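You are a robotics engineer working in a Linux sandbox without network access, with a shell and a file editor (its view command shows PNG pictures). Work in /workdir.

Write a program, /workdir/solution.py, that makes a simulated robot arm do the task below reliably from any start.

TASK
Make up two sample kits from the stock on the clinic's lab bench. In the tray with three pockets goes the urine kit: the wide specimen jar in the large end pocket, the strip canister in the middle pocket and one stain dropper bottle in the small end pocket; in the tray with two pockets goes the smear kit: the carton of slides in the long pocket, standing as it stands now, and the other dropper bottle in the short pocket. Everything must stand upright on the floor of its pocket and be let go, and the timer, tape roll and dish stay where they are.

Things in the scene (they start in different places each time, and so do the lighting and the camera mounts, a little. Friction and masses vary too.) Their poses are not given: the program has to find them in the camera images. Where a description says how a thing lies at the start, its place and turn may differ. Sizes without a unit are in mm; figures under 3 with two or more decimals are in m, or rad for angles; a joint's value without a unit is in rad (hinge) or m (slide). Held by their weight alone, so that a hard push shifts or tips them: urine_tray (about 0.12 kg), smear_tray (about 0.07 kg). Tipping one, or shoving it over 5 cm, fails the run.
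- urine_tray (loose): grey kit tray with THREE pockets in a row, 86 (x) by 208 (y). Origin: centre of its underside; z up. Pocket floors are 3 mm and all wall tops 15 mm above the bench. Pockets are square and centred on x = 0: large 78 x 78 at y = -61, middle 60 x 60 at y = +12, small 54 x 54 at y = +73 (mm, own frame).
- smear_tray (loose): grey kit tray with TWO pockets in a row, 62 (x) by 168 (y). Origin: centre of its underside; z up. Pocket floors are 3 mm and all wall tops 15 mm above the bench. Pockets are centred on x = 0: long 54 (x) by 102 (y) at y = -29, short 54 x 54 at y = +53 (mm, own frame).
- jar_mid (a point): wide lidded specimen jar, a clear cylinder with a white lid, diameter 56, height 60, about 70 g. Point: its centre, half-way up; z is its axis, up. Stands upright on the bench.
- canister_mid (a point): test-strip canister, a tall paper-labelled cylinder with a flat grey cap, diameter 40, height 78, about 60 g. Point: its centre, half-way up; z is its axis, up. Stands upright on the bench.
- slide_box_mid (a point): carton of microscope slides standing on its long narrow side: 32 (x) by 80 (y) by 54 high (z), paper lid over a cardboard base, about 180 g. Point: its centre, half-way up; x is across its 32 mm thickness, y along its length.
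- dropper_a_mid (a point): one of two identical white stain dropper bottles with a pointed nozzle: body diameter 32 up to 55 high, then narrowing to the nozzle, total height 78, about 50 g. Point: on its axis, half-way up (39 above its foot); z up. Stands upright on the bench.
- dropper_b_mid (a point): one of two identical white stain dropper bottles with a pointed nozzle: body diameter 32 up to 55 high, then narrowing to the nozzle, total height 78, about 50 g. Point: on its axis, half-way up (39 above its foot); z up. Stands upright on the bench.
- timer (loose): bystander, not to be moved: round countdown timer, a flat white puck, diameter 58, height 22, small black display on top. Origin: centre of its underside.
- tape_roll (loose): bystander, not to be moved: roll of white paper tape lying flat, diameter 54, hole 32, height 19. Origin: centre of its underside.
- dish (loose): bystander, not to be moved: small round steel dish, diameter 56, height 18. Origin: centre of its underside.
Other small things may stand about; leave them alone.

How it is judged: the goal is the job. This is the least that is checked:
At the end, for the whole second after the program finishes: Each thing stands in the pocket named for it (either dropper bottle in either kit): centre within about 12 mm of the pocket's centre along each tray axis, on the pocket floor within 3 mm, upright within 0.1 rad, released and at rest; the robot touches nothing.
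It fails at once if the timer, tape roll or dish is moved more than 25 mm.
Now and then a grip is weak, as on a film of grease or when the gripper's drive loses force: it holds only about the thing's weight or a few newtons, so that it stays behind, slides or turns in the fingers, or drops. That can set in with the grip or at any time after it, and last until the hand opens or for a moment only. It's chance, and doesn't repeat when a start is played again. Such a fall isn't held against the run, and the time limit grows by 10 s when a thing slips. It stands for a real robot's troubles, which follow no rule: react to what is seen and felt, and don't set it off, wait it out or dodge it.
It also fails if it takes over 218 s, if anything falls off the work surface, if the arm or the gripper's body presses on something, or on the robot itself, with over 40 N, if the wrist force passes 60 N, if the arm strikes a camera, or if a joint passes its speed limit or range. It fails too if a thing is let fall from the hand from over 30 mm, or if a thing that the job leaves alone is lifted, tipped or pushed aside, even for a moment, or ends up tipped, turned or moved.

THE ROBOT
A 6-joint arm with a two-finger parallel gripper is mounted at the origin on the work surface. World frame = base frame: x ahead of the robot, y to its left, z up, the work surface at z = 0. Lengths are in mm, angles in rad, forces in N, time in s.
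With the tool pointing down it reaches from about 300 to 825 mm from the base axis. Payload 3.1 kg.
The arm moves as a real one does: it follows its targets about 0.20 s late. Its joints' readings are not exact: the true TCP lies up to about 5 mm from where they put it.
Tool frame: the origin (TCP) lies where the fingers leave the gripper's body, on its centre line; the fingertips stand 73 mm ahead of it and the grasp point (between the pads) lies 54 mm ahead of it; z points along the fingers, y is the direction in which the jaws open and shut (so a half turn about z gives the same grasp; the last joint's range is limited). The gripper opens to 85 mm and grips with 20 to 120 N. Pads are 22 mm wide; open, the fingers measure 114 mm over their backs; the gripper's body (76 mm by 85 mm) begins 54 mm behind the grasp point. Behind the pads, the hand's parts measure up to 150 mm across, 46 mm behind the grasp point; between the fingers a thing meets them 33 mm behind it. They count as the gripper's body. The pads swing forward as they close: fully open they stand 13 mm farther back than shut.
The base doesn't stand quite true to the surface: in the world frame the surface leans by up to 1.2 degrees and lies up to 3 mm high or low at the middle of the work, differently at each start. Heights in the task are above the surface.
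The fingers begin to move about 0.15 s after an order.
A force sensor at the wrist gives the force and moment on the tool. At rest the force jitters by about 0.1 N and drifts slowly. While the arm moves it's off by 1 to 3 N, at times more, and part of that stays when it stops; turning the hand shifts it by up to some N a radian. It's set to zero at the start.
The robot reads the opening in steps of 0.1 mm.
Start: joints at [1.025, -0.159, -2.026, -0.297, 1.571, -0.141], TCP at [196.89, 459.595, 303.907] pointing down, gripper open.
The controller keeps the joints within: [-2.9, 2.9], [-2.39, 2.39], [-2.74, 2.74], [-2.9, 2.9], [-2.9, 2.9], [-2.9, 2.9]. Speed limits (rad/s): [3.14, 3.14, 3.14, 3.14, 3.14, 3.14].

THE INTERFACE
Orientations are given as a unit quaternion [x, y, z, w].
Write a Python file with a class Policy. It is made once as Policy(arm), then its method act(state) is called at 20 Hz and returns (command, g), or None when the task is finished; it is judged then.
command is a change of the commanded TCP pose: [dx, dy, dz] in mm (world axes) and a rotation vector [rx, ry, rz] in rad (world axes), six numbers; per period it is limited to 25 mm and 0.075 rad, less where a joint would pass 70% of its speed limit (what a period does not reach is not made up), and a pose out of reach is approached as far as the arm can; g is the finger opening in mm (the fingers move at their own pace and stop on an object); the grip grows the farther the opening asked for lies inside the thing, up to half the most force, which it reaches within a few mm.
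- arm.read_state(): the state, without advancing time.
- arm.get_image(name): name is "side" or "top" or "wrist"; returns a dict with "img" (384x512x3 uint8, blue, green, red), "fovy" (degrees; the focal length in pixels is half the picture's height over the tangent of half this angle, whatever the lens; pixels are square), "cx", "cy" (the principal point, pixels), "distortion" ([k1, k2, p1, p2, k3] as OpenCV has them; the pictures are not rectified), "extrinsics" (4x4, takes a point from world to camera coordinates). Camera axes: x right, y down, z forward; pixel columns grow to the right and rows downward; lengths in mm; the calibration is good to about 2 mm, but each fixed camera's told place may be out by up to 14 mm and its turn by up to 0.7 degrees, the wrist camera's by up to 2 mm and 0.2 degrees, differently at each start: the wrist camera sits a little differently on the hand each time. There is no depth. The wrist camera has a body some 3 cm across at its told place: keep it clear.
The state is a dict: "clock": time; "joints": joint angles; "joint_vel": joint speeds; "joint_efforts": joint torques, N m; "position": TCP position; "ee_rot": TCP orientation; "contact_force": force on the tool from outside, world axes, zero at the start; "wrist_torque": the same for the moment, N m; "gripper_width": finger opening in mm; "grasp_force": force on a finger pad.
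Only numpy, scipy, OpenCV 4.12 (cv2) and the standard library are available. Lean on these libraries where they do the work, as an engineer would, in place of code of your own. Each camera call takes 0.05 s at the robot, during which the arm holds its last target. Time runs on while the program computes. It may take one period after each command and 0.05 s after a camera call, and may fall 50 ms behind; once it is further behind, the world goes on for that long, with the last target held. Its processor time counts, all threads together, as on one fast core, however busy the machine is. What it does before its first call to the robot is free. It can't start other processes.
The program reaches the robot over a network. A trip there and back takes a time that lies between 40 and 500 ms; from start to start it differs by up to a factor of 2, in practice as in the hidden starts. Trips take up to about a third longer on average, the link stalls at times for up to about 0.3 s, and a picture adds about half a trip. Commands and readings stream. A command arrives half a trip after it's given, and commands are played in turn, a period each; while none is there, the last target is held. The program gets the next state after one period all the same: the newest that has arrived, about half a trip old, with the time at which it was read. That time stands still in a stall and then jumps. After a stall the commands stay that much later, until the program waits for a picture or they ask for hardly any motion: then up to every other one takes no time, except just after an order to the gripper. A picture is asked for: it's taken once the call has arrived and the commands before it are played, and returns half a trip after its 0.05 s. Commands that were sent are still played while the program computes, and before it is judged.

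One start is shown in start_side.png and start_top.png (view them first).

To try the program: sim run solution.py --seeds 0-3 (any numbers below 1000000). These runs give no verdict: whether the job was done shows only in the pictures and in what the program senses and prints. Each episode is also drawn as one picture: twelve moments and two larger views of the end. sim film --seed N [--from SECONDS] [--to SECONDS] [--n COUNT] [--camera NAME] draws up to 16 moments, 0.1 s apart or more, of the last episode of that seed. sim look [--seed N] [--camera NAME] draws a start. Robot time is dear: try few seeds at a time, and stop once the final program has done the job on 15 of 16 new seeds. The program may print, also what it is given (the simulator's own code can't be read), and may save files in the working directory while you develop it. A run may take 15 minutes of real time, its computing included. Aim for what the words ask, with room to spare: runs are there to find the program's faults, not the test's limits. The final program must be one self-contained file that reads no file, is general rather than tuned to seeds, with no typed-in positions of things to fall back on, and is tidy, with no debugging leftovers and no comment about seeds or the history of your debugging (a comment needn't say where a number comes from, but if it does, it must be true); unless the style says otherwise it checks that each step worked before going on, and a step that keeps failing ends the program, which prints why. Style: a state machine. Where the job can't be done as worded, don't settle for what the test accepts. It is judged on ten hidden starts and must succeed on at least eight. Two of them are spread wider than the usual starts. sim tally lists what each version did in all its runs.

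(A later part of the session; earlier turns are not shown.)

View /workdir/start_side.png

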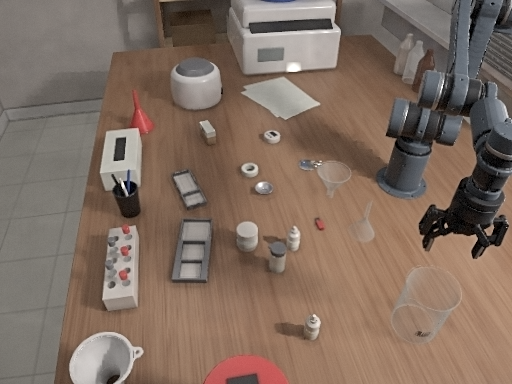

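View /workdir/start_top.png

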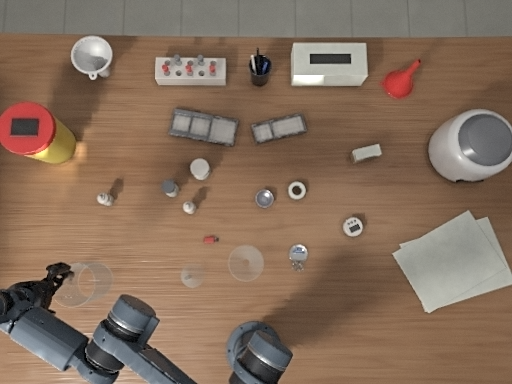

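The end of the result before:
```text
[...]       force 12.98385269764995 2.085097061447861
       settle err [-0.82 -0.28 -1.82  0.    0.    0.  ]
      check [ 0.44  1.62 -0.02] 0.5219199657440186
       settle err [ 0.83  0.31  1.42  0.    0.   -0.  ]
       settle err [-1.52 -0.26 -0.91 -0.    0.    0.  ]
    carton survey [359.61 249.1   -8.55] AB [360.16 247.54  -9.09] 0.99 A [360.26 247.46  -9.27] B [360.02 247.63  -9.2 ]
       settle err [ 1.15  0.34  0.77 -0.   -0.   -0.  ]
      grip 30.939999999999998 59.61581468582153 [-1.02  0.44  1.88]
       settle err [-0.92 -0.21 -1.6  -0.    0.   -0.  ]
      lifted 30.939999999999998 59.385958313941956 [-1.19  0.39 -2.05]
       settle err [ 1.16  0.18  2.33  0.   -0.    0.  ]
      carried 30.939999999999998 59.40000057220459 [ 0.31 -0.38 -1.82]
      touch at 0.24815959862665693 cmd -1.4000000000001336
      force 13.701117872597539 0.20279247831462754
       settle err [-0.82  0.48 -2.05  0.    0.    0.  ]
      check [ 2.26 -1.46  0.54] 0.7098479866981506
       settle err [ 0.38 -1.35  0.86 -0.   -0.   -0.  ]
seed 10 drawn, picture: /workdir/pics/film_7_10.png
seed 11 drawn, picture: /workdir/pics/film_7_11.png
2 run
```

View /workdir/pics/film_7_10.png

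```bash
cd /workdir; cat > t4.py <<'E'
import cv2,numpy as np,pickle,glob
np.set_printoptions(precision=2,suppress=True,linewidth=200)
for k,f in enumerate(sorted(glob.glob('data/v1_*'))):
    rec,log=pickle.load(open(f,'rb'))
    rows=[]
    for tag in ('sightB','close','lift','carry','check'):
        rows.append(np.hstack([cv2.resize(r['img'],(400,300),interpolation=cv2.INTER_AREA) for r in rec if r['tag'].startswith(tag)]))
    cv2.imwrite(f'm{k}.png',np.vstack(rows))
    for s in log:
        if s['tag'] in('close jar','lift jar') or (k==0 and s['tag'] in ('touch canister',)): print(s['tag'],round(s['clock'],2),round(s['position'][2],2),round(s['cmd'][2]+54,2),round(s['gripper_width'],1),round(s['grasp_force'],1),s['contact_force'])
E
python3 t4.py
```

View /workdir/m0.png

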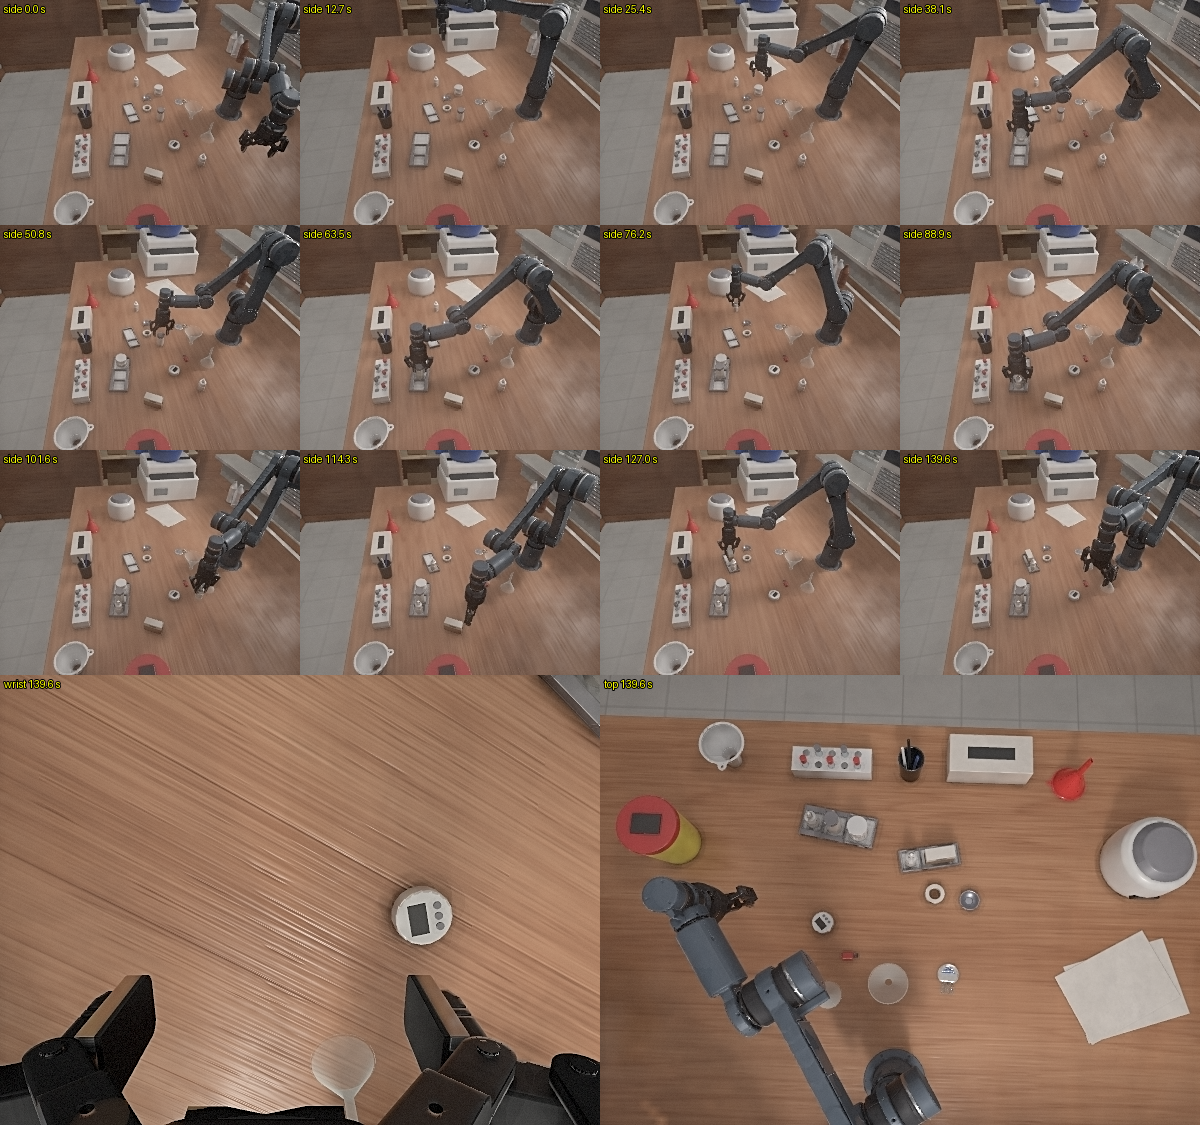

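```text
close jar 27.71 92.43 92.76 78.0 0.0 [0.4  0.49 0.03]
close jar 27.76 92.42 92.76 78.0 0.0 [0.36 0.5  0.07]
close jar 27.81 92.41 92.76 78.0 0.0 [0.41 0.46 0.1 ]
close jar 27.86 92.4 92.76 78.0 0.0 [ 0.38  0.52 -0.02]
close jar 27.91 92.39 92.76 78.0 0.0 [ 0.29  0.41 -0.03]
close jar 27.96 92.39 92.76 78.0 0.0 [0.34 0.45 0.01]
close jar 27.98 92.39 92.76 77.5 0.0 [0.39 0.43 0.25]
close jar 28.03 92.38 92.76 71.1 0.0 [ 0.33  0.42 -0.03]
close jar 28.1 92.41 92.76 61.7 0.0 [ 0.42  0.39 -0.01]
close jar 28.14 92.49 92.76 55.6 20.2 [-3.96  3.24 16.07]
close jar 28.2 92.92 92.76 54.9 64.7 [-0.79  1.47 13.27]
close jar 28.26 93.01 92.76 54.9 63.5 [0.73 0.25 1.37]
close jar 28.31 93.0 92.76 54.9 63.5 [0.6  0.16 2.93]
close jar 28.35 93.0 92.76 54.9 63.5 [0.47 0.19 3.01]
close jar 28.41 92.99 92.76 54.9 63.5 [0.34 0.26 3.01]
close jar 28.45 93.0 92.76 54.9 63.5 [0.38 0.27 3.05]
close jar 28.48 92.98 92.76 54.9 63.5 [0.33 0.37 3.08]
close jar 28.55 93.0 92.76 54.9 63.5 [0.31 0.38 3.04]
close jar 28.61 92.99 92.76 54.9 63.5 [0.31 0.34 3.19]
close jar 28.65 92.99 92.76 54.9 63.5 [0.39 0.34 3.08]
close jar 28.7 92.99 92.76 54.9 63.5 [0.31 0.33 3.11]
close jar 28.76 92.99 92.76 54.9 63.5 [0.32 0.3  3.13]
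close jar 28.79 92.99 92.76 54.9 63.5 [0.33 0.35 3.01]
close jar 28.85 93.0 92.76 54.9 63.5 [0.33 0.34 3.07]
lift jar 29.23 92.99 93.32 54.9 63.5 [0.29 0.45 3.08]
lift jar 29.27 92.99 94.96 54.9 63.5 [0.35 0.41 3.17]
lift jar 29.32 92.99 97.67 54.9 63.5 [0.28 0.38 3.1 ]
lift jar 29.37 92.99 101.38 54.9 63.5 [0.33 0.41 3.14]
lift jar 29.43 93.0 106.0 54.9 63.5 [0.33 0.34 3.19]
lift jar 29.48 92.99 111.43 54.9 63.5 [0.33 0.41 3.12]
lift jar 29.52 92.98 117.55 54.9 63.5 [0.33 0.37 3.14]
lift jar 29.58 92.97 124.23 54.9 63.5 [ 0.96 -0.37  1.25]
lift jar 29.62 93.08 131.31 54.9 63.3 [ 0.51  0.42 -1.8 ]
lift jar 29.68 95.37 138.63 54.9 63.3 [ 0.13  0.53 -1.63]
lift jar 29.73 97.99 146.04 54.9 63.3 [ 0.5   0.14 -1.45]
lift jar 29.77 101.69 153.37 54.9 63.2 [-0.04  0.21 -0.99]
lift jar 29.82 105.12 160.45 54.9 63.2 [ 0.34  0.73 -0.25]
lift jar 29.88 111.53 167.13 54.9 63.2 [-0.03  0.8  -1.2 ]
lift jar 29.93 117.68 173.25 54.9 63.2 [ 0.37  0.36 -1.11]
lift jar 29.98 124.07 178.68 54.9 63.2 [-0.12  0.2  -0.21]
lift jar 30.03 130.56 183.3 54.9 63.2 [0.14 0.33 0.3 ]
lift jar 30.08 137.31 187.01 54.9 63.2 [ 0.27  0.58 -1.21]
lift jar 30.12 143.01 189.71 54.9 63.2 [ 0.79  0.47 -0.91]
lift jar 30.18 150.93 191.36 54.9 63.2 [ 0.93  0.54 -1.19]
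lift jar 30.23 157.43 191.92 54.9 63.2 [ 0.75  0.25 -1.3 ]
lift jar 30.27 162.53 191.92 54.9 63.2 [ 0.69  0.32 -0.65]
lift jar 30.33 169.03 191.92 54.9 63.2 [ 0.66  0.14 -1.18]
lift jar 30.38 173.13 191.92 54.9 63.2 [ 0.7   0.14 -1.02]
lift jar 30.43 177.91 191.92 54.9 63.2 [-0.06  0.26 -0.76]
lift jar 30.48 181.23 191.92 54.9 63.2 [ 0.22  0.47 -0.5 ]
lift jar 30.53 184.11 191.92 54.9 63.2 [ 0.58  0.86 -1.14]
lift jar 30.58 186.29 191.92 54.9 63.2 [ 0.69  0.4  -0.78]
lift jar 30.63 187.73 191.92 54.9 63.3 [ 0.69  0.65 -0.95]
lift jar 30.68 188.58 191.92 54.9 63.3 [ 0.39  0.61 -0.62]
lift jar 30.73 189.41 191.92 54.9 63.3 [ 0.31  0.56 -0.73]
lift jar 30.77 189.84 191.92 54.9 63.3 [ 0.26  0.35 -0.6 ]
lift jar 30.82 190.24 191.92 54.9 63.3 [ 0.3   0.47 -0.66]
lift jar 30.88 190.54 191.92 54.9 63.3 [ 0.35  0.32 -0.72]
touch canister 59.08 135.02 135.47 38.9 60.1 [ 3.77 -0.56 -0.37]
touch canister 59.11 134.99 134.33 38.9 60.1 [ 3.87 -0.54 -0.33]
touch canister 59.16 134.97 132.54 38.9 60.1 [ 3.82 -0.61 -0.36]
touch canister 59.23 134.95 130.24 38.9 60.1 [ 3.78 -0.62 -0.47]
touch canister 59.27 134.93 127.62 38.9 60.1 [ 3.78 -0.55 -0.5 ]
touch canister 59.32 134.89 124.89 38.9 60.1 [ 3.83 -0.5  -0.39]
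touch canister 59.35 134.75 122.27 38.9 60.1 [ 3.75 -0.56 -0.34]
touch canister 59.42 134.09 119.97 38.9 60.1 [ 3.6  -0.61 -0.05]
touch canister 59.48 133.04 118.18 38.9 60.1 [ 3.85 -0.36 -0.17]
touch canister 59.52 131.7 117.04 38.9 60.1 [ 3.99 -0.37 -0.11]
touch canister 59.58 129.31 116.65 38.9 60.1 [ 4.03 -0.29 -0.35]
touch canister 59.62 127.37 116.65 38.9 60.1 [ 4.28 -0.22 -0.34]
touch canister 59.67 124.54 116.65 38.9 60.1 [ 3.99 -0.35 -0.95]
touch canister 59.71 122.96 116.65 38.9 60.1 [ 4.04 -0.57 -0.43]
touch canister 59.77 120.11 116.65 38.9 60.1 [ 3.79 -0.68 -0.81]
touch canister 59.83 118.45 116.65 38.9 60.1 [ 3.68 -0.38 -0.75]
touch canister 59.88 117.35 116.65 38.9 60.1 [ 3.88 -0.66 -0.7 ]
touch canister 59.92 116.78 116.65 38.9 60.1 [ 3.84 -0.8  -0.66]
touch canister 59.98 116.37 116.65 38.9 60.1 [ 3.82 -0.76 -0.43]
touch canister 60.02 116.21 116.45 38.9 60.1 [ 3.81 -0.55 -0.33]
touch canister 60.07 116.06 116.25 38.9 60.1 [ 3.74 -0.71 -0.17]
touch canister 60.11 116.0 116.05 38.9 60.1 [ 3.65 -0.75 -0.25]
touch canister 60.17 115.93 115.85 38.9 60.1 [ 3.79 -0.65 -0.22]
touch canister 60.23 115.86 115.65 38.9 60.1 [ 3.73 -0.64 -0.29]
touch canister 60.26 115.85 115.45 38.9 60.1 [ 3.81 -0.58 -0.26]
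touch canister 60.33 115.73 115.25 38.9 60.1 [ 3.83 -0.62 -0.33]
touch canister 60.38 115.58 115.05 38.9 60.1 [ 3.81 -0.6  -0.32]
touch canister 60.42 115.42 114.85 38.9 60.1 [ 3.88 -0.53 -0.4 ]
touch canister 60.48 115.2 114.65 38.9 60.1 [ 3.85 -0.54 -0.34]
touch canister 60.52 115.01 114.45 38.9 60.1 [ 3.78 -0.44 -0.39]
touch canister 60.58 114.79 114.25 38.9 60.1 [ 3.79 -0.7  -0.27]
touch canister 60.61 114.66 114.05 38.9 60.1 [ 3.8  -0.66 -0.47]
touch canister 60.66 114.47 113.85 38.9 60.1 [ 3.77 -0.58 -0.37]
touch canister 60.72 114.23 113.65 38.9 60.1 [ 3.82 -0.54 -0.36]
touch canister 60.77 114.0 113.45 38.9 60.1 [ 3.77 -0.59 -0.43]
touch canister 60.83 113.8 113.25 38.9 60.1 [ 3.72 -0.55 -0.56]
touch canister 60.88 113.6 113.05 38.9 60.1 [ 3.8  -0.52 -0.41]
touch canister 60.91 113.46 112.85 38.9 60.1 [ 3.76 -0.41 -0.45]
touch canister 60.97 113.23 112.65 38.9 60.1 [ 3.71 -0.58 -0.43]
touch canister 61.02 113.0 112.45 38.9 60.1 [ 3.71 -0.59 -0.36]
touch canister 61.07 112.84 112.25 38.9 60.1 [ 3.85 -0.58 -0.37]
touch canister 61.12 112.64 112.05 38.9 60.1 [ 3.73 -0.53 -0.42]
touch canister 61.17 112.41 111.85 38.9 60.1 [ 3.93 -0.53 -0.34]
touch canister 61.23 112.2 111.65 38.9 60.1 [ 3.8  -0.53 -0.26]
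touch canister 61.27 112.0 111.45 38.9 60.1 [ 4.01 -0.68 -0.37]
touch canister 61.33 111.81 111.25 38.9 60.1 [ 3.95 -0.61 -0.31]
touch canister 61.38 111.6 111.05 38.9 60.1 [ 3.9  -0.64 -0.38]
touch canister 61.42 111.4 110.85 38.9 60.1 [ 3.86 -0.56 -0.4 ]
touch canister 61.48 111.2 110.65 38.9 60.1 [ 3.92 -0.75 -0.39]
touch canister 61.52 111.0 110.45 38.9 60.1 [ 3.83 -0.71 -0.48]
touch canister 61.58 110.79 110.25 38.9 60.1 [ 3.77 -0.58 -0.38]
touch canister 61.62 110.6 110.05 38.9 60.1 [ 3.62 -0.67 -0.44]
touch canister 61.67 110.4 109.85 38.9 60.1 [ 3.69 -0.79 -0.46]
touch canister 61.73 110.2 109.65 38.9 60.1 [ 3.65 -0.81 -0.44]
touch canister 61.77 110.03 109.45 38.9 60.1 [ 3.82 -0.68 -0.51]
touch canister 61.83 109.8 109.25 38.9 60.1 [ 3.87 -0.47 -0.47]
touch canister 61.87 109.63 109.05 38.9 60.1 [ 3.96 -0.62 -0.4 ]
touch canister 61.92 109.4 108.85 38.9 60.1 [ 4.04 -0.7  -0.35]
touch canister 61.98 109.22 108.65 38.9 60.1 [ 3.89 -0.74 -0.43]
touch canister 62.01 109.08 108.45 38.9 60.1 [ 3.9  -0.7  -0.48]
touch canister 62.07 108.85 108.25 38.9 60.1 [ 3.71 -0.59 -0.32]
touch canister 62.12 108.6 108.05 38.9 60.1 [ 3.78 -0.56 -0.32]
touch canister 62.17 108.41 107.85 38.9 60.1 [ 3.79 -0.6  -0.33]
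touch canister 62.21 108.27 107.65 38.9 60.1 [ 3.87 -0.59 -0.33]
touch canister 62.27 108.0 107.45 38.9 60.1 [ 3.83 -0.56 -0.36]
touch canister 62.33 107.8 107.25 38.9 60.1 [ 3.83 -0.64 -0.48]
touch canister 62.37 107.64 107.05 38.9 60.1 [ 3.75 -0.5  -0.49]
touch canister 62.42 107.4 106.85 38.9 60.1 [ 3.64 -0.55 -0.36]
touch canister 62.47 107.23 106.65 38.9 60.1 [ 3.87 -0.41 -0.5 ]
touch canister 62.52 107.03 106.45 38.9 60.1 [ 3.76 -0.5  -0.38]
touch canister 62.56 106.87 106.25 38.9 60.1 [ 3.84 -0.45 -0.37]
touch canister 62.62 106.6 106.05 38.9 60.1 [ 3.86 -0.43 -0.44]
touch canister 62.66 106.47 105.85 38.9 60.1 [ 3.84 -0.51 -0.39]
touch canister 62.71 106.27 105.65 38.9 60.1 [ 3.87 -0.49 -0.48]
touch canister 62.77 106.01 105.45 38.9 60.1 [ 4.   -0.54 -0.43]
touch canister 62.83 105.8 105.25 38.9 60.1 [ 3.88 -0.63 -0.42]
touch canister 62.88 105.77 105.05 38.9 60.1 [ 3.98 -0.47 -0.09]
touch canister 62.92 105.72 104.85 38.9 60.1 [ 3.59 -0.61  1.03]
touch canister 62.98 105.73 104.65 38.9 60.1 [ 3.6  -0.72  1.44]
touch canister 63.01 105.71 104.45 38.9 60.1 [ 3.28 -0.71  2.37]
touch canister 63.07 105.7 104.25 38.9 60.2 [ 2.99 -0.81  3.14]
touch canister 63.12 105.7 104.05 38.9 60.4 [ 2.74 -0.82  4.21]
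touch canister 63.17 105.69 104.05 38.9 60.5 [ 2.52 -0.94  5.53]
touch canister 63.23 105.66 104.05 38.9 60.6 [ 2.25 -0.79  6.47]
touch canister 63.27 105.67 104.05 38.9 60.7 [ 2.11 -0.72  7.08]
touch canister 63.32 105.66 104.05 38.9 60.8 [ 2.02 -0.94  7.44]
touch canister 63.37 105.66 104.05 38.9 60.8 [ 1.81 -0.9   8.16]
touch canister 63.42 105.67 104.05 38.9 60.9 [ 1.77 -0.96  8.58]
touch canister 63.48 105.65 104.05 38.9 60.9 [ 1.88 -0.95  8.8 ]
touch canister 63.52 105.66 104.05 38.9 60.9 [ 1.79 -0.94  8.98]
touch canister 63.57 105.67 104.05 38.9 61.0 [ 1.83 -0.95  9.12]
touch canister 63.62 105.66 104.05 38.9 61.0 [ 1.5  -0.89  9.28]
touch canister 63.67 105.66 104.05 38.9 61.0 [ 1.35 -0.89  9.43]
touch canister 63.73 105.66 104.05 38.9 61.0 [ 1.31 -1.02  9.49]
touch canister 63.76 105.65 104.05 38.9 61.0 [ 1.44 -0.97  9.4 ]
touch canister 63.83 105.66 104.05 38.9 61.0 [ 1.4  -0.89  9.44]
touch canister 63.88 105.65 105.05 38.9 61.0 [ 1.32 -0.92  9.42]
touch canister 63.92 105.65 105.05 38.9 61.0 [ 1.37 -0.9   9.39]
touch canister 63.97 105.65 105.05 38.9 61.0 [ 1.37 -0.96  9.41]
touch canister 64.02 105.65 105.05 38.9 61.0 [ 1.41 -0.99  9.48]
touch canister 64.08 105.65 105.05 38.9 61.0 [ 1.34 -0.91  9.46]
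touch canister 64.12 105.66 105.05 38.9 61.0 [ 1.32 -0.89  9.5 ]
touch canister 64.17 105.66 105.05 38.9 61.0 [ 1.43 -0.98  9.42]
touch canister 64.22 105.66 105.05 38.9 61.0 [ 1.42 -0.99  9.44]
touch canister 64.26 105.65 105.05 38.9 61.0 [ 1.41 -0.97  9.48]
touch canister 64.33 105.64 105.05 38.9 61.0 [ 1.37 -0.91  9.45]
touch canister 64.38 105.65 105.05 38.9 61.0 [ 1.37 -0.86  9.41]
close jar 30.46 88.62 89.0 78.0 0.0 [-0.06  3.46 -0.32]
close jar 30.51 88.62 89.0 78.0 0.0 [-0.14  3.52 -0.46]
close jar 30.55 88.61 89.0 78.0 0.0 [-0.08  3.52 -0.4 ]
close jar 30.59 88.6 89.0 78.0 0.0 [-0.12  3.59 -0.43]
close jar 30.64 88.6 89.0 78.0 0.0 [-0.08  3.57 -0.36]
close jar 30.69 88.61 89.0 78.0 0.0 [-0.1   3.51 -0.39]
close jar 30.74 88.6 89.0 78.0 0.0 [-0.04  3.52 -0.38]
close jar 30.78 88.6 89.0 78.0 0.0 [-0.06  3.56 -0.41]
close jar 30.84 88.61 89.0 74.5 0.0 [-0.05  3.57 -0.42]
close jar 30.9 88.58 89.0 66.6 0.0 [-0.09  3.5  -0.5 ]
close jar 30.96 88.66 89.0 58.1 0.7 [1.25 3.28 1.09]
close jar 30.99 89.3 89.0 54.9 63.3 [-0.03  3.11 -0.62]
close jar 31.04 89.15 89.0 54.9 63.3 [-0.02  3.61 -0.87]
close jar 31.08 89.12 89.0 54.9 63.7 [-0.01  3.64  1.17]
close jar 31.16 89.09 89.0 54.9 63.7 [0.57 3.53 1.4 ]
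close jar 31.21 89.1 89.0 54.9 63.6 [0.54 3.39 1.49]
close jar 31.23 88.99 89.0 55.2 33.8 [ 0.14  3.77 -0.85]
close jar 31.28 88.83 89.0 55.8 7.2 [-0.24  3.56 -1.14]
close jar 31.35 88.85 89.0 55.9 5.2 [-0.2   3.46 -0.93]
close jar 31.41 88.85 89.0 55.9 4.9 [-0.3   3.57 -0.72]
close jar 31.46 88.85 89.0 55.9 4.9 [-0.24  3.61 -0.77]
close jar 31.5 88.86 89.0 55.9 5.0 [-0.3   3.58 -0.82]
close jar 31.56 88.85 89.0 55.9 5.0 [-0.25  3.59 -0.88]
close jar 31.58 88.85 89.0 55.9 5.0 [-0.35  3.55 -0.78]
lift jar 32.11 88.85 89.55 55.9 4.9 [-0.25  3.48 -0.8 ]
lift jar 32.17 88.85 91.21 55.9 4.9 [-0.24  3.52 -0.76]
lift jar 32.22 88.86 93.93 55.9 4.9 [-0.19  3.55 -0.84]
lift jar 32.27 88.84 97.66 55.9 4.9 [-0.19  3.51 -0.83]
lift jar 32.33 88.86 102.31 55.9 4.9 [-0.15  3.55 -0.79]
lift jar 32.38 88.85 107.77 55.9 4.9 [-0.14  3.56 -0.88]
lift jar 32.42 88.85 113.93 55.9 4.9 [-0.19  3.47 -0.86]
lift jar 32.48 88.85 120.64 55.9 4.9 [-0.26  3.39 -0.75]
lift jar 32.53 88.67 127.77 55.9 4.8 [0.69 3.43 0.28]
lift jar 32.58 88.1 135.14 55.9 5.0 [-0.06  3.34 -1.18]
lift jar 32.63 89.37 142.59 55.9 4.6 [ 0.43  3.39 -1.35]
lift jar 32.67 90.8 149.96 55.9 4.4 [ 0.17  3.02 -1.39]
lift jar 32.73 94.54 157.08 55.9 4.0 [-0.26  3.43 -1.71]
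lift jar 32.77 97.72 163.8 55.9 3.6 [-0.01  3.32 -1.56]
lift jar 32.83 102.75 169.96 55.9 3.3 [ 0.53  3.08 -1.23]
lift jar 32.88 106.64 175.42 55.8 4.5 [ 0.14  3.75 -1.59]
lift jar 32.93 113.35 180.07 55.6 4.9 [-0.03  3.69 -1.25]
lift jar 32.98 119.89 183.79 55.5 4.9 [-0.16  3.51 -1.59]
lift jar 33.03 126.86 186.52 51.5 0.0 [-0.59  3.   -0.98]
lift jar 33.08 132.81 188.17 46.5 0.0 [-0.48  2.68 -0.78]
lift jar 33.12 139.84 188.73 46.0 0.0 [-0.55  3.29 -0.91]
lift jar 33.18 147.91 188.73 46.0 0.0 [ 0.03  4.32 -0.51]
lift jar 33.23 153.44 188.73 46.0 0.0 [ 0.15  3.53 -0.33]
lift jar 33.27 159.68 188.73 46.0 0.0 [ 0.36  3.43 -0.69]
lift jar 33.33 165.38 188.73 46.0 0.0 [-0.1   3.63 -0.18]
lift jar 33.38 171.15 188.73 46.0 0.0 [-0.07  4.03 -0.35]
lift jar 33.43 175.21 188.73 46.0 0.0 [-0.17  3.71 -0.38]
lift jar 33.48 178.11 188.73 46.0 0.0 [ 0.03  3.98 -0.65]
lift jar 33.52 180.68 188.73 46.0 0.0 [ 0.13  3.54 -0.4 ]
lift jar 33.58 183.6 188.73 46.0 0.0 [-0.11  3.06 -0.17]
lift jar 33.63 184.91 188.73 46.0 0.0 [-0.06  3.39 -0.49]
lift jar 33.67 185.68 188.73 46.0 0.0 [ 0.04  3.53 -0.63]
lift jar 33.73 186.33 188.73 46.0 0.0 [-0.29  3.66 -0.73]
lift jar 33.78 186.87 188.73 46.0 0.0 [-0.26  3.39 -0.65]
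```

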